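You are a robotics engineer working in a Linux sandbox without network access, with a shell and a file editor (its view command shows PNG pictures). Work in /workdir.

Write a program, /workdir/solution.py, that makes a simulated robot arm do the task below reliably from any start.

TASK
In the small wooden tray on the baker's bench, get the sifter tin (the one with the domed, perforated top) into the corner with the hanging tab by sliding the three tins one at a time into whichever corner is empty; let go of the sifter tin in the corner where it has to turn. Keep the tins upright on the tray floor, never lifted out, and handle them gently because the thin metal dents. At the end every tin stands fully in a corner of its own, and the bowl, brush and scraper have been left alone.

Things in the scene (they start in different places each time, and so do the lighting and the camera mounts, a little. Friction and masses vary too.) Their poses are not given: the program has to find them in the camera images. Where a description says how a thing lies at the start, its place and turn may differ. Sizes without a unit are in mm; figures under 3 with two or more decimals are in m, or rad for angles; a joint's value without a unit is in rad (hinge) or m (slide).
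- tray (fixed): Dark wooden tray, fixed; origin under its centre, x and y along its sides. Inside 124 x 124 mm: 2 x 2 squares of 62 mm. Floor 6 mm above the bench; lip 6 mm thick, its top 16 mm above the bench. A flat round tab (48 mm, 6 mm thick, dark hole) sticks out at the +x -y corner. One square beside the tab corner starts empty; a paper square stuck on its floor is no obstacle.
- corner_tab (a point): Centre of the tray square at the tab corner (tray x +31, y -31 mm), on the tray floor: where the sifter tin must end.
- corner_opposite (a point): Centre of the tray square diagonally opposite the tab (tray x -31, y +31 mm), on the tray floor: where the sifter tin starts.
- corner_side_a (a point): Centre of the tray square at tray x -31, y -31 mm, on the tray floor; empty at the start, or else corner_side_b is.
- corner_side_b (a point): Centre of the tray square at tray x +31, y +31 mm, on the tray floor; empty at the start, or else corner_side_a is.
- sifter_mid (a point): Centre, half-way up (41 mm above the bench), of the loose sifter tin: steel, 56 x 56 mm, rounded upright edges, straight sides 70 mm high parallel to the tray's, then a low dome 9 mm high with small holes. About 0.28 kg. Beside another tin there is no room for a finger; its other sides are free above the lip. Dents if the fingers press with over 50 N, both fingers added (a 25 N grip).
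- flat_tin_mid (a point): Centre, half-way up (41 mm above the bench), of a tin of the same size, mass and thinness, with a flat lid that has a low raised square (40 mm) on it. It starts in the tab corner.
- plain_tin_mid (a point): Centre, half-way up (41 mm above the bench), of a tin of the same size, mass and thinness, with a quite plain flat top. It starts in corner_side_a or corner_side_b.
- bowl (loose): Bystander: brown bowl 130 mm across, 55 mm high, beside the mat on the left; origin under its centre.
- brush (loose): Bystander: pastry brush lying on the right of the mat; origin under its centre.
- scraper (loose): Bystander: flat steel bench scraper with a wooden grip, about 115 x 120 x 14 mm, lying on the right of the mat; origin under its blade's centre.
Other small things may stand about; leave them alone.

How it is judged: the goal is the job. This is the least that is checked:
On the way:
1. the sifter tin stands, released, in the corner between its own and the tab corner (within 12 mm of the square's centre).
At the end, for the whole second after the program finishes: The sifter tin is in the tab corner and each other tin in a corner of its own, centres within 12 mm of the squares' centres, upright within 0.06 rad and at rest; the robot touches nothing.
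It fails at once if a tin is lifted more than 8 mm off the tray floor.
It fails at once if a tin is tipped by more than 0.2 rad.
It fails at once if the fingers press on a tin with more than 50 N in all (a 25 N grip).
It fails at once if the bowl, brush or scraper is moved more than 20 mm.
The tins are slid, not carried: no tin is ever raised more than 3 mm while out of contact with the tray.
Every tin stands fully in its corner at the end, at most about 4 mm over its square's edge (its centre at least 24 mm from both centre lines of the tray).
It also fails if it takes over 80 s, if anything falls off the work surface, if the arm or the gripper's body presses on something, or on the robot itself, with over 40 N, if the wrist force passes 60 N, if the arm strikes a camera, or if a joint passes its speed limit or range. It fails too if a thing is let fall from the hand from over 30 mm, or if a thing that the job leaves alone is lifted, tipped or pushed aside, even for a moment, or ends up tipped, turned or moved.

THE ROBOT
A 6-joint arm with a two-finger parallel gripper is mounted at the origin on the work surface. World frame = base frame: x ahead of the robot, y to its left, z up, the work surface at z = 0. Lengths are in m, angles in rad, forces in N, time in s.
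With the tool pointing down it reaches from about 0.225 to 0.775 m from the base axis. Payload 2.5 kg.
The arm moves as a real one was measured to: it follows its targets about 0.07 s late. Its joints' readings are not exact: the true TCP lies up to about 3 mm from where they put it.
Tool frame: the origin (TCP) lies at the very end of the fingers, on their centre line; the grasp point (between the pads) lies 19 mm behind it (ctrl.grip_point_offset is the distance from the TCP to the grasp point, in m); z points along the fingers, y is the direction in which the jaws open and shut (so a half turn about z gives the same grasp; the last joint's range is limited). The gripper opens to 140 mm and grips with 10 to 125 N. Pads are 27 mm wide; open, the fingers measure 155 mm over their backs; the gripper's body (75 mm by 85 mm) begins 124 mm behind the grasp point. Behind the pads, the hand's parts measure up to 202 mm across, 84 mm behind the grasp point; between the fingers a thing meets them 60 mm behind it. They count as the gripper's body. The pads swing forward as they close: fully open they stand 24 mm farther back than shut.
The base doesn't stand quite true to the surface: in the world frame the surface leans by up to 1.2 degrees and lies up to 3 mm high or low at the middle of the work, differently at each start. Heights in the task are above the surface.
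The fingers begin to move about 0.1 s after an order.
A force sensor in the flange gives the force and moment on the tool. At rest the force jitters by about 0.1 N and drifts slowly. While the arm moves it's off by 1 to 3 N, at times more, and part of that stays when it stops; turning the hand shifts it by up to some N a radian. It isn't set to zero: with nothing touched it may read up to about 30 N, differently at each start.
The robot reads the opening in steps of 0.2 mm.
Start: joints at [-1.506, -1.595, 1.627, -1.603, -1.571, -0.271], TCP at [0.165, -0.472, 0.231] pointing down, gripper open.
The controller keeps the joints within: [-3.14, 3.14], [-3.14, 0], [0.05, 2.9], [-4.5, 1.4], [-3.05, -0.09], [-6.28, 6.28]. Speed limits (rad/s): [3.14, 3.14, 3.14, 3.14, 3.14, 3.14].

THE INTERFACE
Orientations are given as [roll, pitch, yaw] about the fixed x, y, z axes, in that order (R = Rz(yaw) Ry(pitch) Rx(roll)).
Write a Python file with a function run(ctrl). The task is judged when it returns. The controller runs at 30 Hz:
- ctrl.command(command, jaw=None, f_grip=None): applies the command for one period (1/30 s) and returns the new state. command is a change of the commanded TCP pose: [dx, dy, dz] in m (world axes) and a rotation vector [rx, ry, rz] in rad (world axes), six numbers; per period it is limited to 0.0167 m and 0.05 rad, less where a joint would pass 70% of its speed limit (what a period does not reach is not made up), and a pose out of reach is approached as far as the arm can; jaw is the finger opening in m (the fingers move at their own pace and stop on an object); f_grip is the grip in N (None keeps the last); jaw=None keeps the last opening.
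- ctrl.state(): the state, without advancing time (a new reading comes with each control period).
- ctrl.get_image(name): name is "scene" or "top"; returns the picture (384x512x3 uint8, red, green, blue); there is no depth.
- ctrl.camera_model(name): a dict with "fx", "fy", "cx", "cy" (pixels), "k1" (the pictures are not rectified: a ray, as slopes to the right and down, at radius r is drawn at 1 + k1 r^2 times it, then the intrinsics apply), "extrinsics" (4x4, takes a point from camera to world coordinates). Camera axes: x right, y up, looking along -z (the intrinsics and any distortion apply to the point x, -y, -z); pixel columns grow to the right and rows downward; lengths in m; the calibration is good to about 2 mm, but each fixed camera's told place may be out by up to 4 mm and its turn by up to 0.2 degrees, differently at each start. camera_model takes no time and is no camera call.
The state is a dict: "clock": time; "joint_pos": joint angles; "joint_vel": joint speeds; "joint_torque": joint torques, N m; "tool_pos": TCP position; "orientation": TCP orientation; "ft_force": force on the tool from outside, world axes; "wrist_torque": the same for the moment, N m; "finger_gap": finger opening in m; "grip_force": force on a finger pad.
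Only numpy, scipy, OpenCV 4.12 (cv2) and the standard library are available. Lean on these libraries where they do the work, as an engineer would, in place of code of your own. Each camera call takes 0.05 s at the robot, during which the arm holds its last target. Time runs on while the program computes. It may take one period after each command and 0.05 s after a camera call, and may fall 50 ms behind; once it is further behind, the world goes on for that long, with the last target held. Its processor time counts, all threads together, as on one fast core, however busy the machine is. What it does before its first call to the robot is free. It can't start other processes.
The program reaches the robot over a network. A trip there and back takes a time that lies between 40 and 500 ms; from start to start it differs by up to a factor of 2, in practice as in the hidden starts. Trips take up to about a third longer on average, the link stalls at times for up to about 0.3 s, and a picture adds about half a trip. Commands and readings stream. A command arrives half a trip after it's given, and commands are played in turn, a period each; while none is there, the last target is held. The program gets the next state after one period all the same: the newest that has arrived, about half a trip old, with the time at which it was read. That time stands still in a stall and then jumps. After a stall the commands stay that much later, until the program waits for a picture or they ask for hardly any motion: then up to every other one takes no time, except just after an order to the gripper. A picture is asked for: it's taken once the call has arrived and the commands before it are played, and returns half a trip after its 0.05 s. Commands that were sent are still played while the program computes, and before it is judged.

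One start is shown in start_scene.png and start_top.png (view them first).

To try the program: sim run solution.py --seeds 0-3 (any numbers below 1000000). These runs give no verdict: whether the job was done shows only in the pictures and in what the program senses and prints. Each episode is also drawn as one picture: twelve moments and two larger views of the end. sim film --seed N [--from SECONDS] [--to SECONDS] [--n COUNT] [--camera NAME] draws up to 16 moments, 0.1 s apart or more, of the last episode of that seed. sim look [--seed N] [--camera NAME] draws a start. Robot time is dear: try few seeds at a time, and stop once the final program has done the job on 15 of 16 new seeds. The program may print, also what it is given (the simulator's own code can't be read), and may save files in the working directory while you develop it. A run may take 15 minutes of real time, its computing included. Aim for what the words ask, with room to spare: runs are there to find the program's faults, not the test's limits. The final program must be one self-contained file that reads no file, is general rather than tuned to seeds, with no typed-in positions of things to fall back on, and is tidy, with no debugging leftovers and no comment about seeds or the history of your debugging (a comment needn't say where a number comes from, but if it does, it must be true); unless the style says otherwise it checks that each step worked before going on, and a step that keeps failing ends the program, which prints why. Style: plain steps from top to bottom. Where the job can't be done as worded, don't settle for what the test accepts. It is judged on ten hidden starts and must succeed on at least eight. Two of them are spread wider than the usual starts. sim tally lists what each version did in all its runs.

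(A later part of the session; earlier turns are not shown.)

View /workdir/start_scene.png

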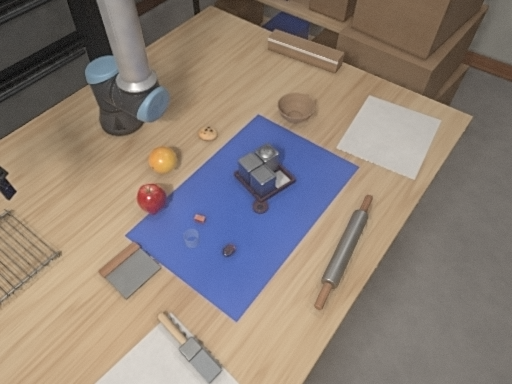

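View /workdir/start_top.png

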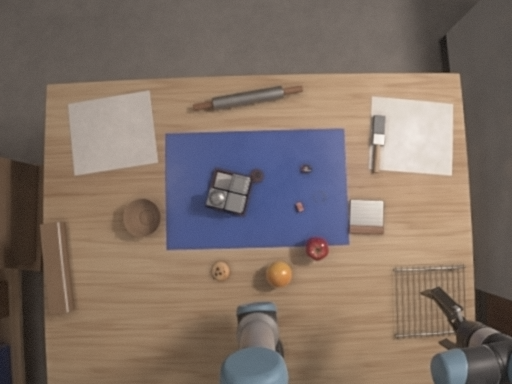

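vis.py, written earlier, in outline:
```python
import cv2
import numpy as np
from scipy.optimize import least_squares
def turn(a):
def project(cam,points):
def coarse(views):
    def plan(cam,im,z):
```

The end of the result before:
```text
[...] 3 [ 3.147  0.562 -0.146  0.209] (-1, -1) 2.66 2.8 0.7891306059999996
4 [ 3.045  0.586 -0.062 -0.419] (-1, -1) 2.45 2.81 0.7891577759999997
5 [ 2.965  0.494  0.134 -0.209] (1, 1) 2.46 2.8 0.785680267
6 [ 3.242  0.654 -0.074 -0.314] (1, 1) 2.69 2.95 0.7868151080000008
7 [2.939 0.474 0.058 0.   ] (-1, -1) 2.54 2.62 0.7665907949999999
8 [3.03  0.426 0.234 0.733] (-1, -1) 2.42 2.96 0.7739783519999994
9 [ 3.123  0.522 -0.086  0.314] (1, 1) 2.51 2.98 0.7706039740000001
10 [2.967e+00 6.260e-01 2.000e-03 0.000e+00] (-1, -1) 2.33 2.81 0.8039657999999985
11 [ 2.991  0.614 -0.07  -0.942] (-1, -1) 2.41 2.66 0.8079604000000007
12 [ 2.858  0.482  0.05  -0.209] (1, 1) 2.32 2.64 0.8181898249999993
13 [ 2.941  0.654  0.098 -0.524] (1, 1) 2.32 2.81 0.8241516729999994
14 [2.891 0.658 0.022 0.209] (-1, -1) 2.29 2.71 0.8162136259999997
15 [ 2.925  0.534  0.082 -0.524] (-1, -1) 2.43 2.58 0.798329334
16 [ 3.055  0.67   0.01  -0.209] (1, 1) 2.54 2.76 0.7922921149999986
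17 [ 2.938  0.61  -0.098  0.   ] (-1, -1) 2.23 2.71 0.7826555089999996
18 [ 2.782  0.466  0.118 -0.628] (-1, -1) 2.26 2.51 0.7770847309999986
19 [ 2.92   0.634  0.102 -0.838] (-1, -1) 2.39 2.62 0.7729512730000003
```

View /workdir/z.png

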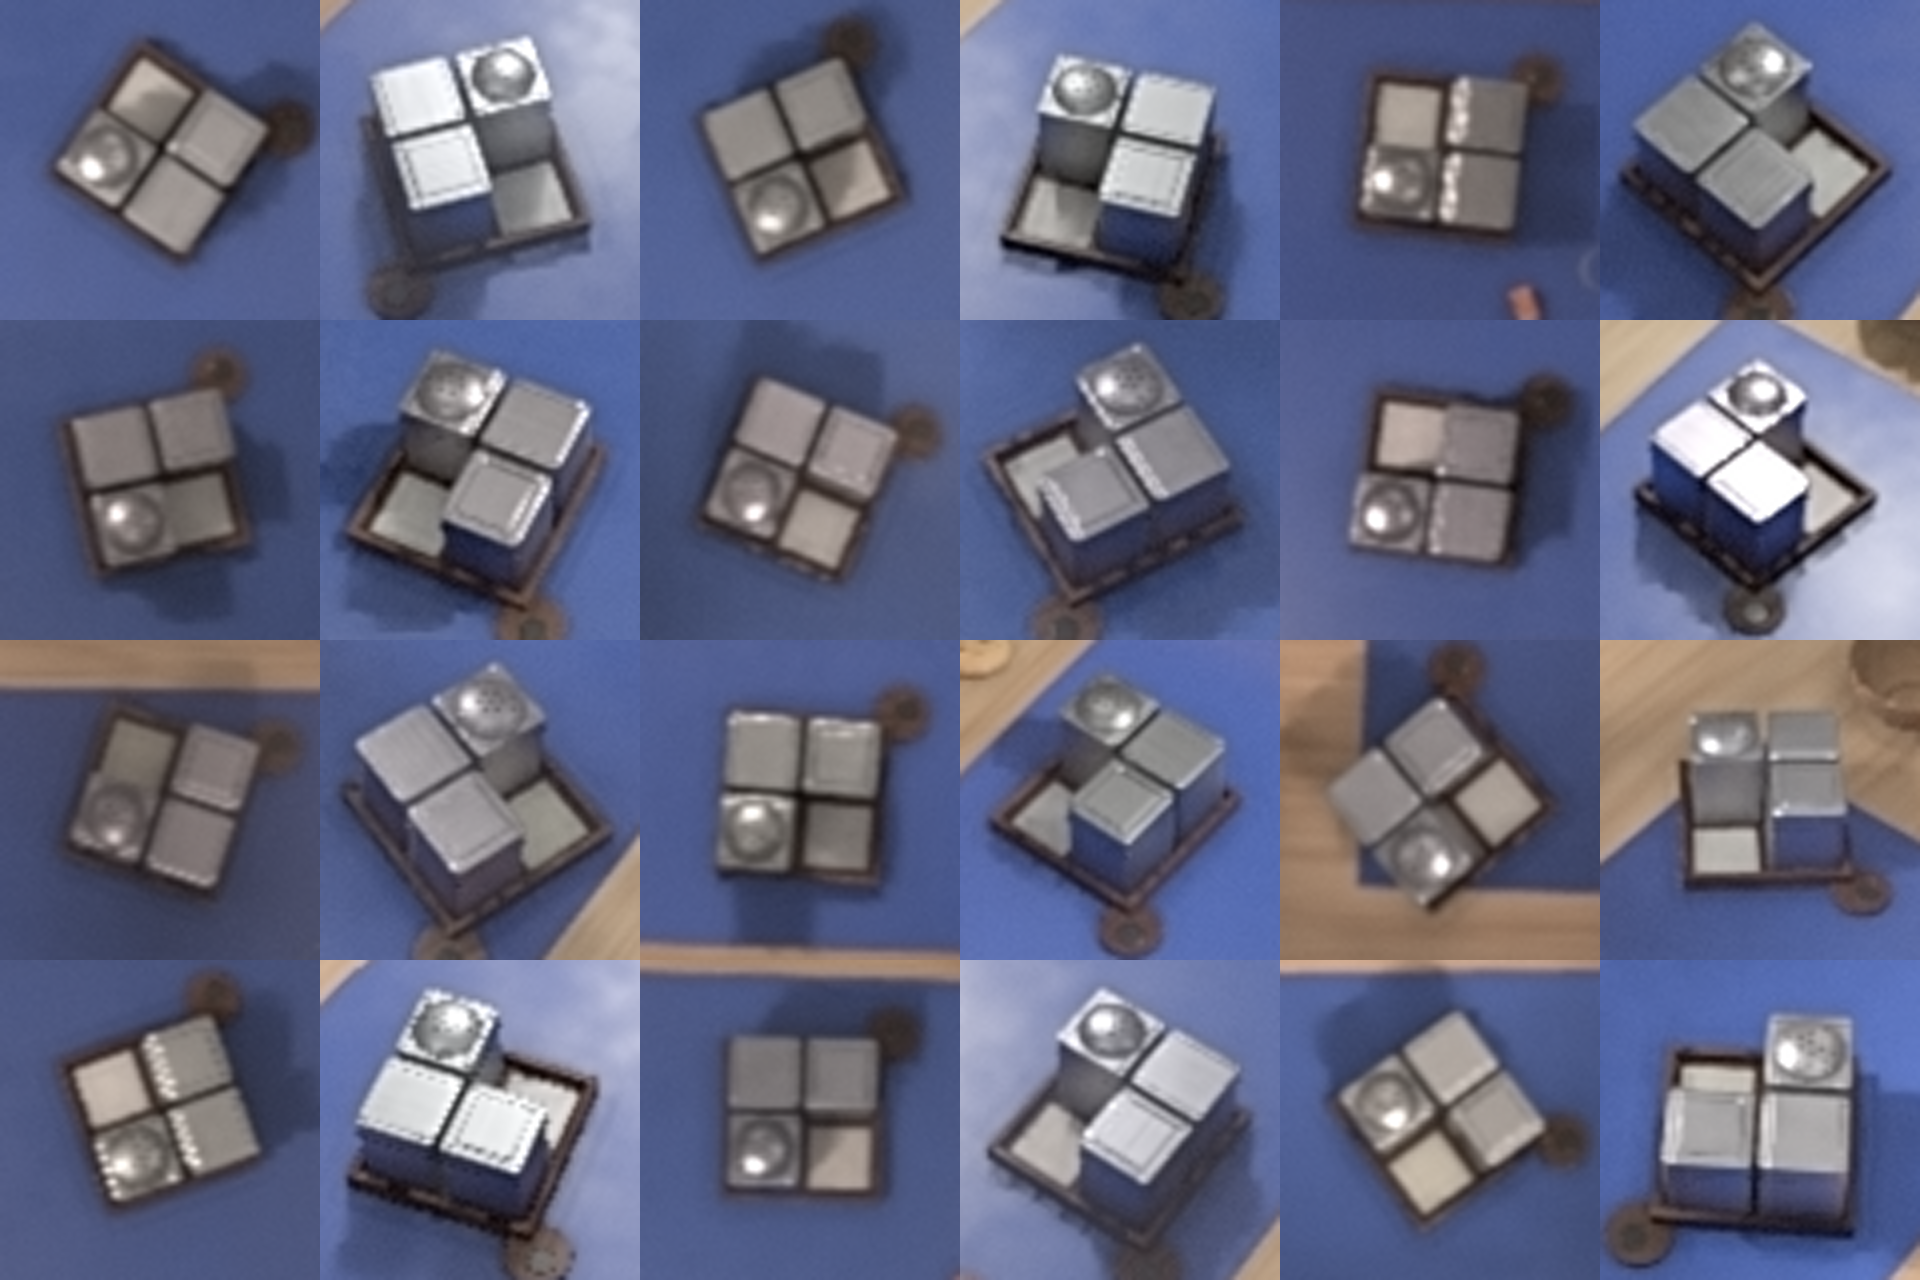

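```bash
cd /workdir; cat >> vis.py <<'E'

from scipy.optimize import approx_fprime
SQUARES=(SIDE_A,TAB,SIDE_B,OPPOSITE)
PAPER=0.027; DOME=0.024; BLUR=0.7
def outline(centre,half,z):
    return np.c_[np.add(centre,np.multiply(SQUARES,half)),np.full(4,z)]
def circle(centre,radius,z):
    a=np.linspace(0,2*np.pi,20,endpoint=False)
    return np.c_[centre[0]+radius*np.cos(a),centre[1]+radius*np.sin(a),np.full(20,z)]
def walls(centre,half,low,high,eye,facing=1):
    a,b=outline(centre,half,low),outline(centre,half,high)
    faces=[np.array([a[i-1],a[i],b[i],b[i-1]]) for i in range(4)]
    return [f for f in faces if facing*(f.mean(0)[:2]-centre)@(eye-f.mean(0)[:2])>0]
def model_faces(eye,sifter,empty):
    mid=np.zeros(2); tab=np.multiply(TAB,TAB_OUT)
    faces=[np.r_[circle(tab,TAB_RADIUS,0),circle(tab,TAB_RADIUS,FLOOR_Z)],circle(tab,TAB_RADIUS,FLOOR_Z),circle(tab,0.009,FLOOR_Z),
      *walls(mid,OUTER,0,LIP_Z,eye),outline(mid,OUTER,LIP_Z),outline(mid,INNER,LIP_Z),outline(np.multiply(empty,PITCH/2),PAPER,FLOOR_Z)]
    for sq in sorted(set(SQUARES)-{empty},key=lambda s:eye@s):
        c=np.multiply(sq,PITCH/2)
        faces+=[*walls(c,TIN/2,LIP_Z,TIN_TOP_Z,eye),outline(c,TIN/2,TIN_TOP_Z)] if False else [*walls(c,TIN/2,FLOOR_Z,TIN_TOP_Z,eye),outline(c,TIN/2,TIN_TOP_Z)]
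        if sq==sifter:
            faces+=[circle(c,DOME,TIN_TOP_Z),circle(c,DOME*.75,TIN_TOP_Z+0.005),circle(c,DOME*.4,TIN_TOP_Z+0.008)]
    for w in walls(mid,OUTER,0,LIP_Z,eye):
        faces+=[w,np.r_[w[2:],w[2:]*[INNER/OUTER,INNER/OUTER,1]]]
    return faces
class Patch:
    SUB=4; SECTORS=16
    def __init__(s,cam,im,pose):
        s.cam=cam
        s.eye=(np.asarray(cam["extrinsics"])[:2,3]-pose[:2])@turn(pose[2])
        mask=np.zeros(im.shape[:2],np.uint8)
        for f in model_faces(s.eye,OPPOSITE,SIDE_A)+model_faces(s.eye,OPPOSITE,SIDE_B):
            cv2.fillConvexPoly(mask,cv2.convexHull(np.int32(s.pixels(f,pose).round())),1)
        mask=cv2.dilate(mask,np.ones((7,7)))
        x,y,w,h=cv2.boundingRect(mask)
        s.origin=np.array([x,y]); s.mask=mask[y:y+h,x:x+w]>0
        s.colours=np.sqrt(im[y:y+h,x:x+w][s.mask])
        r,c=np.indices((h*s.SUB,w*s.SUB))
        s.pixel=r//s.SUB*w+c//s.SUB
        s.background=np.uint8(np.floor(np.arctan2(r-r.mean(),c-c.mean())/(2*np.pi)*s.SECTORS)%s.SECTORS)
    def pixels(s,f,pose):
        return project(s.cam,np.c_[f[:,:2]@turn(pose[2]).T+pose[:2],f[:,2]])
    def misfit(s,pose,faces):
        lab=s.background.copy()
        pts=np.int32((((s.pixels(np.vstack(faces),pose)-s.origin+.5)*s.SUB-.5)*16).round())
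        for i,p in enumerate(np.split(pts,np.cumsum([len(f) for f in faces])[:-1])):
            cv2.fillConvexPoly(lab,cv2.convexHull(p),s.SECTORS+i,shift=4)
        n=s.SECTORS+len(faces)
        cov=np.bincount((s.pixel*n+lab).ravel(),minlength=s.mask.size*n).astype(np.float32).reshape(*s.mask.shape,n)
        cov=cv2.GaussianBlur(cov,(5,5),BLUR)[s.mask]
        paint=np.linalg.solve(cov.T@cov+np.eye(n,dtype=np.float32),cov.T@s.colours)
        return (cov@paint-s.colours).ravel().astype(float)
    def fit(s,pose,sifter,empty):
        faces=model_faces(s.eye,sifter,empty); step=np.array([.001,.001,.015])
        f=lambda p:s.misfit(p,faces)
        jac=lambda p:np.transpose([(f(p+d)-f(p-d))/(2*d.sum()) for d in np.diag(step)])
        r=least_squares(f,pose,jac,x_scale=step,max_nfev=10,ftol=1e-3,xtol=1e-4)
        return r.x,np.mean(r.fun**2)
E
cat > t2.py <<'E'
import os;os.environ['OPENBLAS_NUM_THREADS']='1'
from vis import *
import vis,pickle,time
T=[];S=[]
np.set_printoptions(suppress=True,precision=3,linewidth=200)
for s in range(20):
    d=pickle.load(open(f'data/s{s}.pkl','rb'))
    views=[(d['cam'][n],np.mean(d['img'][n],0).astype(np.float32)) for n in('top','scene')]
    b=coarse(views)[0];p0=np.array(b[1:4]);t=time.process_time()
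    P=[Patch(c,i,p0) for c,i in views]
    R=[p.fit(p0,OPPOSITE,b[4]) for p in P]
    t=time.process_time()-t
    L=sorted((sum(np.log(np.mean(p.misfit(r[0],model_faces(p.eye,a,e))**2)) for p,r in zip(P,R)),a,e) for a in SQUARES for e in SQUARES if a!=e)
    print(s,R[0][0],(R[1][0]-R[0][0])*[1e3,1e3,57.3],np.array([R[0][1],R[1][1],t]),L[0][1:],np.array([l[0]-L[0][0] for l in L[1:5]]))
    S+=[(p,r[0],b[4]) for p,r in zip(P,R)]
    tt=[]
    for p,r in zip(P,R):
      for k in(0,1):
        a=np.zeros((100,100,3));a[:p.mask.shape[0],:p.mask.shape[1]][p.mask]=(p.colours+k*p.misfit(r[0],model_faces(p.eye,OPPOSITE,b[4])).reshape(-1,3))**2
        tt.append(cv2.resize(a[:90,:80],None,fx=3,fy=3,interpolation=cv2.INTER_CUBIC))
    T.append(np.hstack(tt))
for k,vs in dict(TAB_OUT=[.078,.08,.082,.084,.086],PAPER=[.024,.025,.026,.027,.028,.029],DOME=[.022,.024,.026,.028],BLUR=[.4,.55,.7,.9]).items():
    o=getattr(vis,k)
    for v in vs:
        setattr(vis,k,v);print(k,v,np.mean(np.reshape([np.mean(p.misfit(r,model_faces(p.eye,OPPOSITE,e))**2) for p,r,e in S],(-1,2)),0))
    setattr(vis,k,o)
cv2.imwrite('z.png',np.vstack([np.hstack(T[i*2:i*2+2]) for i in range(5)])[...,::-1].clip(0,255).astype(np.uint8))
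E
python3 t2.py
```

View /workdir/z.png

```text
0 [ 0.536 -0.045 -0.596] [-8.568  1.791 -0.383] [0.677 0.429 0.084] ((-1, 1), (1, 1)) [0.506 0.519 1.073 1.261]
1 [0.536 0.027 0.378] [ 6.032 -8.601 -0.03 ] [0.476 0.739 0.084] ((-1, 1), (-1, -1)) [0.282 0.288 1.025 1.176]
2 [ 0.61  -0.072 -0.123] [-4.757  0.643  1.834] [0.778 0.592 0.062] ((-1, 1), (1, 1)) [0.059 0.073 1.269 1.426]
3 [ 0.56  -0.145  0.241] [ 2.694 -1.19   0.71 ] [0.339 0.752 0.063] ((-1, 1), (-1, -1)) [0.157 0.164 1.168 1.337]
4 [ 0.586 -0.062 -0.379] [-5.301 -1.765 -0.287] [0.334 0.484 0.073] ((-1, 1), (-1, -1)) [0.112 0.121 1.455 1.67 ]
5 [ 0.494  0.133 -0.154] [-2.178 -2.465  0.966] [0.554 0.987 0.07 ] ((-1, 1), (1, 1)) [0.36  0.381 1.743 1.938]
6 [ 0.65  -0.076 -0.31 ] [ 3.337  0.632 -0.065] [0.264 0.327 0.062] ((-1, 1), (1, 1)) [0.12  0.125 1.375 1.59 ]
7 [ 0.477  0.053 -0.064] [-4.404  5.292  0.623] [0.526 0.427 0.082] ((-1, 1), (-1, -1)) [0.088 0.093 1.134 1.325]
8 [0.426 0.233 0.73 ] [ 6.89  -1.498 -1.05 ] [0.404 0.424 0.075] ((-1, 1), (-1, -1)) [0.165 0.168 1.523 1.661]
9 [ 0.527 -0.087  0.301] [-7.241  1.587  0.156] [0.591 0.777 0.065] ((-1, 1), (1, 1)) [0.159 0.173 1.348 1.581]
10 [ 0.624 -0.001  0.01 ] [ 4.325  3.962 -0.024] [0.417 0.381 0.064] ((-1, 1), (-1, -1)) [0.498 0.512 1.523 1.713]
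11 [ 0.613 -0.071 -0.947] [ 1.937 -3.265  0.121] [0.381 0.586 0.066] ((-1, 1), (-1, -1)) [0.108 0.115 1.861 2.046]
12 [ 0.48   0.048 -0.24 ] [ 4.569 -4.904  0.098] [0.577 0.387 0.082] ((-1, 1), (1, 1)) [0.053 0.055 0.79  0.923]
13 [ 0.655  0.098 -0.551] [-5.342 -4.6   -0.435] [0.436 0.726 0.065] ((-1, 1), (1, 1)) [0.316 0.33  1.535 1.67 ]
14 [0.658 0.022 0.205] [ 0.82   1.286 -0.454] [0.699 0.52  0.058] ((-1, 1), (-1, -1)) [0.097 0.105 1.443 1.523]
15 [ 0.532  0.081 -0.533] [ 3.488 -0.421  0.329] [0.488 0.483 0.058] ((-1, 1), (-1, -1)) [0.077 0.083 1.275 1.46 ]
16 [ 0.664  0.006 -0.192] [ 6.058  5.525 -0.365] [0.643 0.768 0.092] ((-1, 1), (1, 1)) [0.084 0.084 0.969 1.052]
17 [ 0.608 -0.096 -0.014] [ 7.956 -6.575  0.907] [0.382 0.751 0.084] ((-1, 1), (-1, -1)) [0.547 0.55  1.393 1.49 ]
18 [ 0.464  0.117 -0.597] [ 2.183 -1.733  0.094] [0.391 0.833 0.062] ((-1, 1), (-1, -1)) [0.107 0.11  1.074 1.152]
19 [ 0.637  0.103 -0.795] [-9.347  1.301  0.582] [0.383 0.483 0.08 ] ((-1, 1), (-1, -1)) [0.08  0.091 1.495 1.711]
TAB_OUT 0.078 [0.456 0.556]
TAB_OUT 0.08 [0.47  0.571]
TAB_OUT 0.082 [0.487 0.593]
TAB_OUT 0.084 [0.507 0.615]
TAB_OUT 0.086 [0.522 0.632]
PAPER 0.024 [0.501 0.64 ]
PAPER 0.025 [0.482 0.61 ]
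PAPER 0.026 [0.477 0.595]
PAPER 0.027 [0.487 0.593]
PAPER 0.028 [0.52  0.603]
PAPER 0.029 [0.576 0.622]
DOME 0.022 [0.493 0.596]
DOME 0.024 [0.487 0.593]
DOME 0.026 [0.489 0.602]
DOME 0.028 [0.5   0.611]
BLUR 0.4 [0.598 0.665]
BLUR 0.55 [0.525 0.608]
BLUR 0.7 [0.487 0.593]
BLUR 0.9 [0.471 0.604]
```

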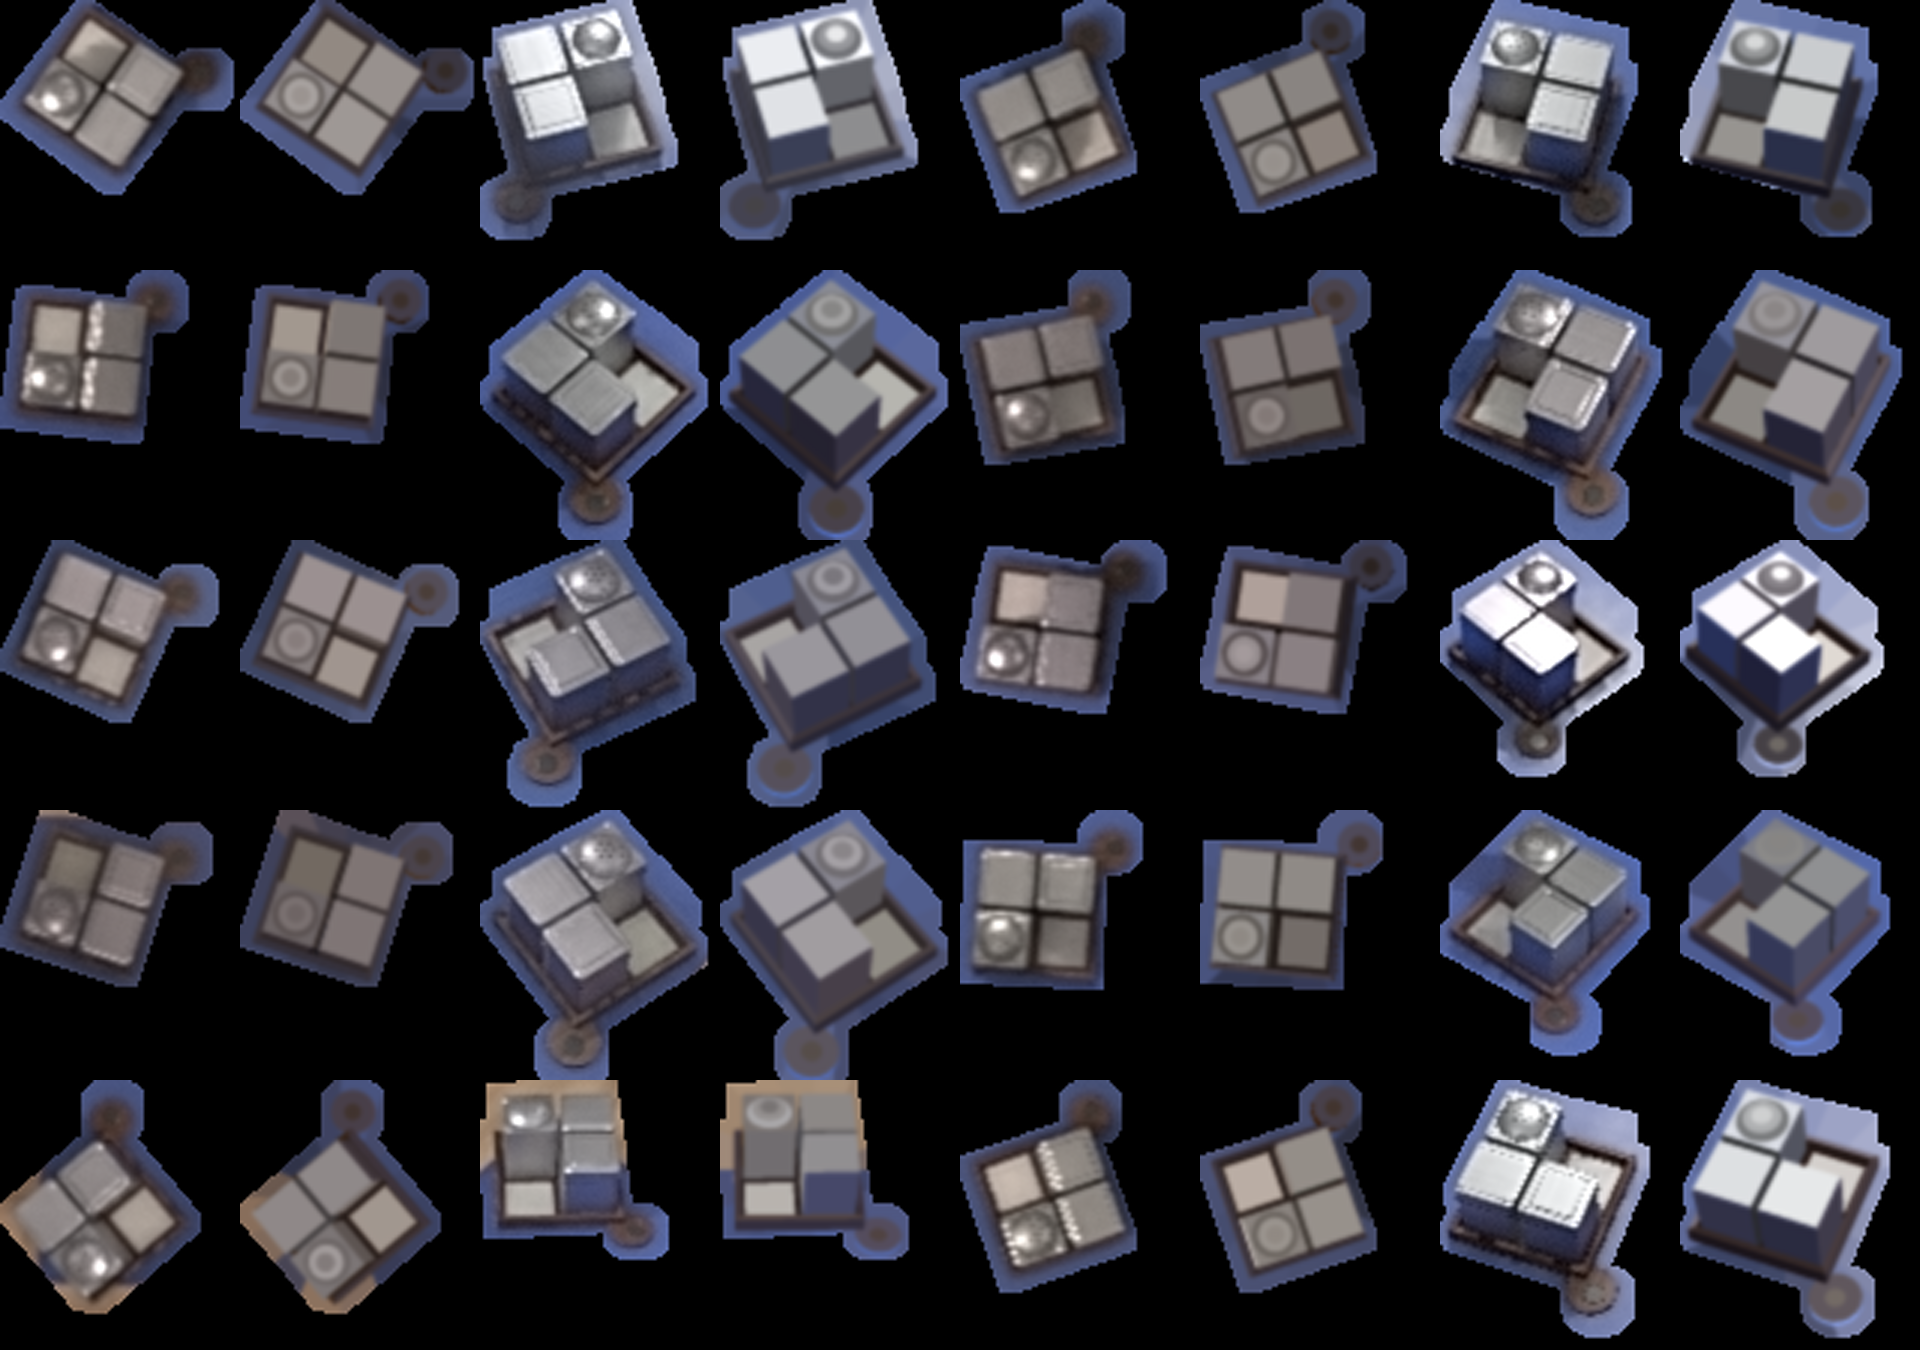

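```bash
cd /workdir; cat > solution.py <<'E'
"""Slide three tins round a 2 x 2 tray until the sifter tin is in the tab corner.

The tray is found by fitting a drawn model of it to both camera pictures. Each tin is
gripped lightly along its line of travel (one finger in the empty square, the other over
the lip), slid until it feels the far lip, eased back and let go.
"""
import cv2
import numpy as np
from scipy.optimize import least_squares
from scipy.spatial.transform import Rotation

# Tray and tins (m). A square is named by the signs of its centre in the tray's frame.
SIDE_A, TAB, SIDE_B, OPPOSITE = SQUARES = (-1, -1), (1, -1), (1, 1), (-1, 1)
PITCH, TIN = 0.062, 0.056
PLAY = (PITCH - TIN) / 2
INNER, OUTER = 0.062, 0.068
FLOOR_Z, LIP_Z, LID_Z, DOME_Z = 0.006, 0.016, 0.076, 0.085
TAB_OUT, TAB_RADIUS, HOLE_RADIUS = 0.078, 0.024, 0.009
PAPER_HALF, DOME_RADIUS = 0.0265, 0.024
IN_CORNER = 0.024           # least distance of a tin's centre from the tray's centre lines

# Handling (m, s, N).
PERIOD = 1 / 30
GRIP_Z = LIP_Z + 0.014      # fingertip height on a tin
CLEAR_Z = DOME_Z + 0.030    # fingertip height between tins
OPEN_JAW = 0.090
GRIP_FORCE = 12.0
GRIP_LEAD = 0.005           # grip off centre, so closing nudges the tin away from the lip
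SLIDE_SPEED, FEEL_SPEED = 0.025, 0.006
LIP_DOUBT = 0.010           # how far the lip may be from where the cameras put it
LIP_DOUBT_FELT = 0.004      # the same once the facing lip has been felt
FLOOR_FORCE = 1.5           # downward press that keeps a tin on the floor
LIP_FORCE = 4.0             # rise in drag that marks the lip
BLOCKED_FORCE = 15.0


class StepFailed(Exception):
    """A step did not work; the message says why."""


def turn(angle):
    return np.array([[np.cos(angle), -np.sin(angle)], [np.sin(angle), np.cos(angle)]])


def centre_of(square):
    return np.multiply(square, PITCH / 2)


# ---------------------------------------------------------------- seeing

def take_views(ctrl):
    """(camera model, picture) for both cameras, two frames averaged against noise."""
    return [(ctrl.camera_model(name),
             np.mean([ctrl.get_image(name) for _ in range(2)], 0, dtype=np.float32))
            for name in ("top", "scene")]


def project(camera, points):
    mount = np.asarray(camera["extrinsics"])
    local = (points - mount[:3, 3]) @ mount[:3, :3]
    ray = local[..., :2] / local[..., 2:] * [-1, 1]
    ray = ray * (1 + camera["k1"] * (ray ** 2).sum(-1, keepdims=True))
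    return ray * [camera["fx"], camera["fy"]] + [camera["cx"], camera["cy"]]


def search_tray(views):
    """Rough (x, y, yaw): the best match, ahead of the arm, for steel lids, dark lip and tab."""
    cell = 0.004

    def lattice(xs, ys):
        return np.stack(np.meshgrid(xs, ys, indexing="ij"), -1)

    def plan_view(camera, image, height):
        pixels = project(camera, np.dstack([bench, np.full(bench.shape[:2], height)]))
        return cv2.remap(image, pixels.astype(np.float32), None, cv2.INTER_LINEAR)

    def mean_under(mask, plan):
        return cv2.filter2D(plan, -1, (mask / mask.sum()).astype(np.float32))

    bench = lattice(np.arange(0.15, 0.9, cell), np.arange(-0.55, 0.55, cell))
    lids = lip = tab = 0
    for camera, image in views:
        high, low = image.max(-1), image.min(-1)
        brightness = high / np.median(plan_view(camera, high, 0))
        saturation = (high - low) / (high + 1)
        redness = image[..., 0] / (image[..., 2] + 1)
        steel = np.interp(saturation, [0.15, 0.3], [1, 0]) * np.interp(brightness, [0.4, 0.6], [0, 1])
        wood = np.interp(redness, [0.7, 0.95], [0, 1]) * np.interp(brightness, [0.6, 0.8], [1, 0])
        lids = lids + plan_view(camera, np.float32(steel), LID_Z)
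        lip = lip + plan_view(camera, np.float32(wood), LIP_Z)
        tab = tab + plan_view(camera, np.float32(wood), FLOOR_Z)

    span = np.arange(-36, 37) * cell
    matches = []
    for yaw in np.radians(np.arange(-180, 180, 6)):
        points = lattice(span, span) @ turn(yaw)
        ring = np.abs(points).max(-1)
        on_tab = np.linalg.norm(points - np.multiply(TAB, TAB_OUT), axis=-1) < TAB_RADIUS
        on_lid = {s: np.abs(points - centre_of(s)).max(-1) < TIN / 2 for s in SQUARES}
        tray_score = (mean_under((ring > INNER) & (ring < OUTER), lip) + mean_under(on_tab, tab)
                      - mean_under((ring > OUTER) & (ring < OUTER + 0.01), lids))
        for side in (SIDE_A, SIDE_B):
            score = tray_score + 2 * mean_under(on_lid[TAB] | on_lid[OPPOSITE] | on_lid[side], lids)
            best = np.unravel_index(score.argmax(), score.shape)
            matches.append((score[best], *bench[best], yaw))
    return np.array(max(matches)[1:])


def square_face(centre, half, height):
    return np.c_[centre + np.multiply(SQUARES, half), np.full(4, height)]


def round_face(centre, radius, height):
    angles = np.linspace(0, 2 * np.pi, 19)
    return np.c_[centre + radius * np.c_[np.cos(angles), np.sin(angles)], np.full(19, height)]


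def near_walls(centre, half, bottom, top, eye):
    low, high = square_face(centre, half, bottom), square_face(centre, half, top)
    walls = [np.array([low[i - 1], low[i], high[i], high[i - 1]]) for i in range(4)]
    return [w for w in walls if (w.mean(0)[:2] - centre) @ (eye - w.mean(0)[:2]) > 0]


def model_faces(eye, tins, empty):
    """Convex faces of tray and tins (centres, the sifter's first), back to front from eye."""
    middle, tab = np.zeros(2), np.multiply(TAB, TAB_OUT)
    tab_top = round_face(tab, TAB_RADIUS, FLOOR_Z)
    faces = [np.r_[round_face(tab, TAB_RADIUS, 0), tab_top], tab_top,
             round_face(tab, HOLE_RADIUS, FLOOR_Z),
             square_face(middle, OUTER, LIP_Z), square_face(middle, INNER, LIP_Z),
             square_face(centre_of(empty), PAPER_HALF, FLOOR_Z)]
    for i in np.argsort(tins @ eye):
        faces += near_walls(tins[i], TIN / 2, FLOOR_Z, LID_Z, eye)
        faces.append(square_face(tins[i], TIN / 2, LID_Z))
        if i == 0:
            for radius, height in ((DOME_RADIUS, LID_Z), (0.7 * DOME_RADIUS, DOME_Z - 0.003)):
                rim = round_face(tins[i], radius, height)
                faces += [np.r_[rim[k:k + 4], [[*tins[i], DOME_Z]]] for k in range(0, 18, 3)]
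    for wall in near_walls(middle, OUTER, 0, LIP_Z, eye):
        faces += [wall, np.r_[wall[2:], wall[2:] * [INNER / OUTER, INNER / OUTER, 1]]]
    return faces


def tin_centres(sifter, empty):
    return centre_of([sifter] + [s for s in SQUARES if s not in (sifter, empty)])


class Patch:
    """The part of one picture that shows the tray, for comparing with the model."""
    FINE = 4        # drawn pixels per picture pixel
    SECTORS = 16    # separately coloured pieces of background

    def __init__(self, camera, image, pose):
        self.camera = camera
        self.eye = (np.asarray(camera["extrinsics"])[:2, 3] - pose[:2]) @ turn(pose[2])
        mask = np.zeros(image.shape[:2], np.uint8)
        for face in model_faces(self.eye, centre_of(SQUARES), SIDE_A):
            cv2.fillConvexPoly(mask, cv2.convexHull(np.int32(self.pixels(face, pose).round())), 1)
        mask = cv2.dilate(mask, np.ones((7, 7)))
        if not mask.any():
            raise StepFailed("the tray is not in view of both cameras")
        x, y, width, height = cv2.boundingRect(mask)
        self.origin = np.array([x, y])
        self.mask = mask[y:y + height, x:x + width] > 0
        self.colours = np.sqrt(image[y:y + height, x:x + width][self.mask])
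        rows, columns = np.indices((height * self.FINE, width * self.FINE))
        self.pixel_index = rows // self.FINE * width + columns // self.FINE
        bearing = np.arctan2(rows - rows.mean(), columns - columns.mean()) / (2 * np.pi)
        self.background = np.uint8(np.floor(bearing * self.SECTORS) % self.SECTORS)

    def pixels(self, points, pose):
        return project(self.camera, np.c_[points[:, :2] @ turn(pose[2]).T + pose[:2], points[:, 2]])

    def misfit(self, pose, tins, empty):
        """Drawn model minus picture, each face given the colour that suits it best."""
        faces = model_faces(self.eye, tins, empty)
        corners = (self.pixels(np.vstack(faces), pose) - self.origin + 0.5) * self.FINE - 0.5
        outlines = np.split(np.int32(np.round(corners * 16)), np.cumsum([len(f) for f in faces])[:-1])
        labels = self.background.copy()
        for label, outline in enumerate(outlines, self.SECTORS):
            cv2.fillConvexPoly(labels, cv2.convexHull(outline), label, shift=4)
        count = self.SECTORS + len(faces)
        cover = np.bincount((self.pixel_index * count + labels).ravel(), minlength=self.mask.size * count)
        cover = np.float32(cover).reshape(*self.mask.shape, count)
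        cover = cv2.GaussianBlur(cover, (5, 5), 0.75)[self.mask]
        paint = np.linalg.solve(cover.T @ cover + np.eye(count), cover.T @ self.colours)
        return (cover @ paint - self.colours).ravel()


def fit(misfit, start, steps):
    """Least squares, with slopes taken over steps wide enough to span the drawing's pixels."""
    def slopes(x):
        return np.transpose([(misfit(x + d) - misfit(x - d)) / (2 * d.sum()) for d in np.diag(steps)])
    return least_squares(misfit, start, slopes, x_scale=steps, loss="soft_l1", max_nfev=12, ftol=1e-4).x


def read_layout(patches, poses):
    """(the sifter's square, the empty square) that explains the pictures best."""
    def error(layout):
        return sum(np.log(np.mean(patch.misfit(pose, tin_centres(*layout), layout[1]) ** 2))
                   for patch, pose in zip(patches, poses))
    return min(((a, b) for a in SQUARES for b in SQUARES if a != b), key=error)


def merge_poses(views, poses):
    """One (x, y, yaw) from the cameras' own, allowing for the bench lying a little high or low."""
    rows, values = [[0, 0, 1]], [0]
    for (camera, _), pose in zip(views, poses):
        place = np.asarray(camera["extrinsics"])[:3, 3]
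        rows += list(np.c_[np.eye(2), (pose[:2] - place[:2]) / place[2]])
        values += list(pose[:2])
    x, y, _ = np.linalg.lstsq(np.array(rows), values, rcond=None)[0]
    return np.array([x, y, np.mean([pose[2] for pose in poses])])


def find_tray(ctrl):
    """The tray's pose, its pose as each camera has it, and the empty square."""
    for _ in range(3):
        views = take_views(ctrl)
        rough = search_tray(views)
        patches = [Patch(camera, image, rough) for camera, image in views]
        fits = []
        for empty in (SIDE_A, SIDE_B):
            tins = tin_centres(OPPOSITE, empty)
            poses = [fit(lambda pose: patch.misfit(pose, tins, empty), rough, [0.001, 0.001, 0.015])
                     for patch in patches]
            unexplained = [np.var(patch.misfit(pose, tins, empty)) / np.var(patch.colours)
                           for patch, pose in zip(patches, poses)]
            fits.append((np.mean(unexplained), empty, poses))
        unexplained, empty, poses = min(fits)
        cameras_agree = np.all(np.abs(poses[0] - poses[1]) < [0.02, 0.02, 0.07])
        if cameras_agree and unexplained < 0.35 and read_layout(patches, poses) == (OPPOSITE, empty):
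            return merge_poses(views, poses), poses, empty
    raise StepFailed("the cameras show no tray with the sifter tin opposite the tab")


def check_result(ctrl, poses, empty):
    """Look that the sifter tin is in the tab corner and every tin fully in a corner."""
    patches = [Patch(camera, image, pose) for (camera, image), pose in zip(take_views(ctrl), poses)]
    if read_layout(patches, poses) != (TAB, empty):
        raise StepFailed("the tins are not seen in the corners they were slid to")

    def misfit(tins):
        return np.concatenate([patch.misfit(pose, tins.reshape(3, 2), empty)
                               for patch, pose in zip(patches, poses)])

    nearest = np.abs(fit(misfit, tin_centres(TAB, empty).ravel(), [0.001] * 6)).min()
    if nearest < IN_CORNER:
        raise StepFailed(f"a tin stands only {nearest * 1000:.0f} mm from a centre line of the tray")
    print(f"Done: sifter tin in the tab corner, all tins {nearest * 1000:.1f} mm or more off the centre lines.")


# ---------------------------------------------------------------- moving

class Arm:
    """Keeps account of the commanded pose of the downward-pointing tool."""

    def __init__(self, ctrl):
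        self.ctrl = ctrl
        self.state = ctrl.state()
        self.target = np.array(self.state["tool_pos"])
        self.yaw = self.state["orientation"][2]
        self.force_zero = np.array(self.state["ft_force"])

    @property
    def force(self):
        return self.state["ft_force"] - self.force_zero

    def step(self, shift=(0, 0, 0), spin=0.0, jaw=None):
        self.state = self.ctrl.command([*shift, 0, 0, spin], jaw=jaw, f_grip=GRIP_FORCE)
        self.target = self.target + shift
        self.yaw += spin

    def wait(self, seconds):
        """Hold still for this long by the robot's clock; returns the mean force reading."""
        end, readings = self.state["clock"] + seconds, []
        while self.state["clock"] < end:
            self.step()
            readings.append(self.state["ft_force"])
        return np.mean(readings, 0)

    def wait_until(self, condition, complaint):
        end = self.state["clock"] + 2.5
        while not condition(self.state):
            if self.state["clock"] > end:
                raise StepFailed(complaint)
            self.step()

    def zero_force(self):
        self.force_zero = self.wait(0.2)

    def move(self, goal, yaw=None, speed=0.25, jaw=None, guarded=False):
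        """Move smoothly in a line. A guarded move returns False as soon as it meets something."""
        shift = goal - self.target
        spin = 0.0 if yaw is None else (yaw - self.yaw + np.pi / 2) % np.pi - np.pi / 2
        seconds = max(np.linalg.norm(shift) / speed, abs(spin) / 0.9, 0.3)
        progress = (1 - np.cos(np.linspace(0, np.pi, int(seconds / PERIOD) + 2))) / 2
        for share in np.diff(progress):
            self.step(share * shift, share * spin, jaw)
            if guarded and np.linalg.norm(self.force) > BLOCKED_FORCE:
                return False
        self.wait_until(lambda state: np.linalg.norm(state["tool_pos"] - goal) < 0.001,
                        f"the arm did not reach {np.round(goal, 3)}")
        return True

    def ease_jaw(self, opening):
        start = self.state["finger_gap"]
        for jaw in np.linspace(start, opening, int(abs(opening - start) / 0.0012) + 2):
            self.step(jaw=jaw)

    def rise(self):
        self.move(np.r_[self.target[:2], max(self.target[2], CLEAR_Z)], speed=0.11)


def grip_tin(arm, place, ahead):
    """Come down round the tin at place and grip it, the jaws closing along ahead."""
    arm.move(np.r_[place, CLEAR_Z], yaw=np.arctan2(ahead[1], ahead[0]) + np.pi / 2, jaw=OPEN_JAW)
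    arm.zero_force()
    if not arm.move(np.r_[place + GRIP_LEAD * ahead, GRIP_Z], speed=0.06, guarded=True):
        raise StepFailed("the fingers met something on the way down")
    arm.zero_force()
    arm.ease_jaw(TIN - 0.008)
    arm.wait_until(lambda state: abs(state["finger_gap"] - TIN) < 0.004 and state["grip_force"] > GRIP_FORCE / 2,
                   "the fingers did not close on a tin")
    arm.wait(0.2)


def slide_tin(arm, place, ahead, doubt):
    """Slide the held tin past place to the lip, then back to the middle of its square.

    Returns how far beyond its expected position the lip was felt.
    """
    axes = np.array([[*ahead, 0], [-ahead[1], ahead[0], 0], [0, 0, 1]])
    lip = place @ ahead + PLAY
    deadline = arm.state["clock"] + 12
    drags = []
    while True:
        along, sideways, upward = axes @ arm.force
        reached, ordered = arm.state["tool_pos"] @ axes[0] - lip, arm.target @ axes[0] - lip
        if reached < -doubt:
            drags.append(-along)
        elif -along > np.median(drags[-30:]) + LIP_FORCE:
            break
        if -along > BLOCKED_FORCE or arm.state["clock"] > deadline:
            raise StepFailed(f"the tin stuck {-reached * 1000:.0f} mm short of the lip")
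        if reached > doubt + PLAY:
            raise StepFailed("the tin did not meet the tray's lip")
        speed = np.interp(ordered, [-doubt - 0.005, -doubt], [SLIDE_SPEED, FEEL_SPEED])
        if ordered - reached > 0.001 + 0.25 * speed:
            speed = 0.0     # do not run ahead of the readings when the link is slow
        give = np.array([sideways - np.clip(sideways, -2, 2), upward - FLOOR_FORCE])
        arm.step(np.r_[speed, np.clip(0.0004 * give, -0.003, 0.003)] @ axes * PERIOD)
    arm.move(arm.target + (reached - ordered - PLAY) * axes[0])
    return reached


def release_tin(arm):
    arm.ease_jaw(TIN + 0.008)
    arm.step(jaw=OPEN_JAW)
    arm.wait_until(lambda state: state["finger_gap"] > OPEN_JAW - 0.01, "the fingers did not open")
    arm.rise()


# ---------------------------------------------------------------- the job

def run(ctrl):
    arm = Arm(ctrl)
    home = arm.target
    try:
        tray, camera_poses, empty = find_tray(ctrl)
        middle, to_world = tray[:2], turn(tray[2])
        print(f"Tray at {middle.round(3)}, turned {tray[2]:.3f} rad; square {empty} is empty.")
        other_side = SIDE_A if empty == SIDE_B else SIDE_B
        slides = [("sifter", OPPOSITE, empty, LIP_DOUBT),
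                  ("plain", other_side, OPPOSITE, LIP_DOUBT),
                  ("flat", TAB, other_side, LIP_DOUBT_FELT),
                  ("sifter", empty, TAB, LIP_DOUBT_FELT)]

        first_yaw = tray[2] + (np.pi / 2 if empty == SIDE_B else 0)
        arm.move(np.r_[middle, home[2]], yaw=first_yaw, jaw=OPEN_JAW)
        for name, source, goal, doubt in slides:
            ahead = to_world @ np.subtract(goal, source) / 2
            grip_tin(arm, middle + to_world @ centre_of(source), ahead)
            lip_error = slide_tin(arm, middle + to_world @ centre_of(goal), ahead, doubt)
            release_tin(arm)
            middle = middle + lip_error * ahead
            print(f"Slid the {name} tin to {goal}; lip felt {lip_error * 1000:+.1f} mm from where expected.")

        arm.move(np.r_[arm.target[:2], home[2]], speed=0.15)
        arm.move(home)
        check_result(ctrl, camera_poses, empty)
    except StepFailed as failure:
        print(f"Stopped: {failure}.")
        if arm.target[2] < DOME_Z:
            release_tin(arm)
E
cat > mk.sh <<'E'
cat solution.py - > logged.py <<'F'

_run=run
def run(ctrl):
    import pickle
    L=[];I=[]
    class W:
        def __getattr__(s,n): return getattr(ctrl,n)
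        def get_image(s,n):
            i=ctrl.get_image(n);I.append((n,i));return i
        def command(s,c,jaw=None,f_grip=None):
            st=ctrl.command(c,jaw=jaw,f_grip=f_grip);L.append((c,jaw,st));return st
    try:_run(W())
    finally:
        name='data/r_%d.pkl'%int(abs(ctrl.camera_model('top')['extrinsics'][0][3])*1e8);print(name)
        pickle.dump((L,I,{n:ctrl.camera_model(n) for n in('top','scene')}),open(name,'wb'))
F
sim run logged.py --seeds $1 | tee out.txt
grep -E "^seed|data/r_" out.txt | paste - - | awk '{gsub(":","",$2); print "mv",$NF,"data/run"$2".pkl"}' | sh
E
cat > t3.py <<'E'
import os;os.environ['OPENBLAS_NUM_THREADS']='1'
from solution import *
import pickle,time,itertools
np.set_printoptions(suppress=True,precision=3,linewidth=200)
for s in range(20):
    d=pickle.load(open(f'data/s{s}.pkl','rb'));k=itertools.count()
    class C:
        camera_model=lambda s,n:d['cam'][n]
        get_image=lambda s,n:d['img'][n][next(k)%3]
    t=time.process_time();tr,po,e=find_tray(C());t=time.process_time()-t
    P=[Patch(c,i,p) for (c,i),p in zip(take_views(C()),po)]
    L=sorted((sum(np.log(np.mean(p.misfit(r,tin_centres(a,b),b)**2)) for p,r in zip(P,po))) for a in SQUARES for b in SQUARES if a!=b)
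    tn=fit(lambda t:np.concatenate([p.misfit(r,t.reshape(3,2),e) for p,r in zip(P,po)]),tin_centres(OPPOSITE,e).ravel(),[.001]*6)
    print(s,tr,e,(po[1]-po[0])*[1e3,1e3,57.3],np.array([t,L[1]-L[0]]+[np.var(p.misfit(r,tin_centres(OPPOSITE,e),e))/np.var(p.colours) for p,r in zip(P,po)]),(abs(tn)*1e3).round(1))
E
python3 t3.py
```

```text
0 [ 0.532 -0.045 -0.599] (1, 1) [-8.645  2.083 -0.411] [1.37  0.819 0.119 0.054] [31.2 31.  31.3 31.4 31.  31.1]
1 [0.539 0.024 0.374] (-1, -1) [ 5.984 -8.555 -0.144] [1.375 0.609 0.102 0.091] [30.8 31.8 31.7 31.  30.9 30.7]
2 [ 0.608 -0.072 -0.104] (1, 1) [-4.623  1.219  1.659] [1.309 0.438 0.156 0.086] [30.3 31.8 29.3 31.7 30.5 32.5]
3 [ 0.561 -0.146  0.252] (-1, -1) [ 3.053 -0.617 -0.109] [1.286 0.843 0.073 0.117] [31.1 31.2 30.8 30.8 30.7 30.8]
4 [ 0.584 -0.063 -0.381] (-1, -1) [-5.421 -1.739 -0.312] [1.338 0.789 0.052 0.1  ] [31.4 30.1 31.7 30.7 31.1 30.6]
5 [ 0.493  0.132 -0.148] (1, 1) [-2.523 -2.669  1.613] [1.334 0.769 0.081 0.073] [31.5 30.2 29.4 31.1 30.3 31.8]
6 [ 0.652 -0.075 -0.311] (1, 1) [3.093 0.507 0.266] [1.228 0.502 0.087 0.076] [31.2 30.8 31.2 30.7 31.5 31.9]
7 [ 0.475  0.055 -0.06 ] (-1, -1) [-4.379  5.492  0.28 ] [1.427 0.621 0.101 0.101] [31.2 31.  32.5 31.1 32.  30.2]
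8 [0.429 0.234 0.715] (-1, -1) [ 6.105 -1.301 -0.29 ] [1.338 0.736 0.071 0.109] [30.4 31.  30.4 32.  30.7 30. ]
9 [ 0.524 -0.087  0.301] (1, 1) [-7.381  1.93   0.203] [1.164 0.541 0.095 0.071] [30.4 30.8 29.8 30.3 30.6 31.5]
10 [0.626 0.001 0.009] (-1, -1) [ 3.953  4.176 -0.277] [1.282 1.139 0.085 0.057] [30.1 30.9 31.2 30.2 30.5 30. ]
11 [ 0.614 -0.072 -0.946] (-1, -1) [ 1.869 -3.085  0.091] [1.206 0.659 0.048 0.086] [30.9 31.1 31.6 31.4 30.6 30.3]
12 [ 0.482  0.047 -0.238] (1, 1) [ 4.518 -4.866  0.516] [1.266 0.439 0.118 0.109] [31.2 30.2 31.3 31.2 30.8 30.9]
13 [ 0.653  0.095 -0.559] (1, 1) [-5.193 -4.265 -0.121] [1.345 0.712 0.082 0.067] [32.  31.  30.5 30.8 31.4 30.9]
14 [0.658 0.023 0.199] (-1, -1) [ 0.551  1.318 -0.456] [1.206 0.529 0.099 0.137] [29.7 31.1 31.2 30.7 30.8 30.7]
15 [ 0.533  0.081 -0.527] (-1, -1) [ 3.029 -0.809  0.34 ] [1.253 0.739 0.086 0.09 ] [30.3 29.6 32.2 29.8 31.9 29.3]
16 [ 0.667  0.009 -0.196] (1, 1) [ 6.325  5.277 -0.237] [1.445 0.612 0.111 0.143] [30.5 30.1 30.2 31.6 29.9 31.5]
17 [ 0.612 -0.099 -0.005] (-1, -1) [ 7.529 -6.505  0.896] [1.375 0.831 0.161 0.065] [31.  31.6 31.3 30.9 30.4 30.7]
18 [ 0.465  0.116 -0.6  ] (-1, -1) [ 2.612 -1.12   0.274] [1.287 0.696 0.047 0.134] [30.6 28.3 30.7 31.4 29.7 30.3]
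19 [ 0.632  0.103 -0.788] (-1, -1) [-9.47   1.316  0.297] [1.215 0.641 0.085 0.084] [30.9 30.6 31.6 30.4 30.9 30.1]
```

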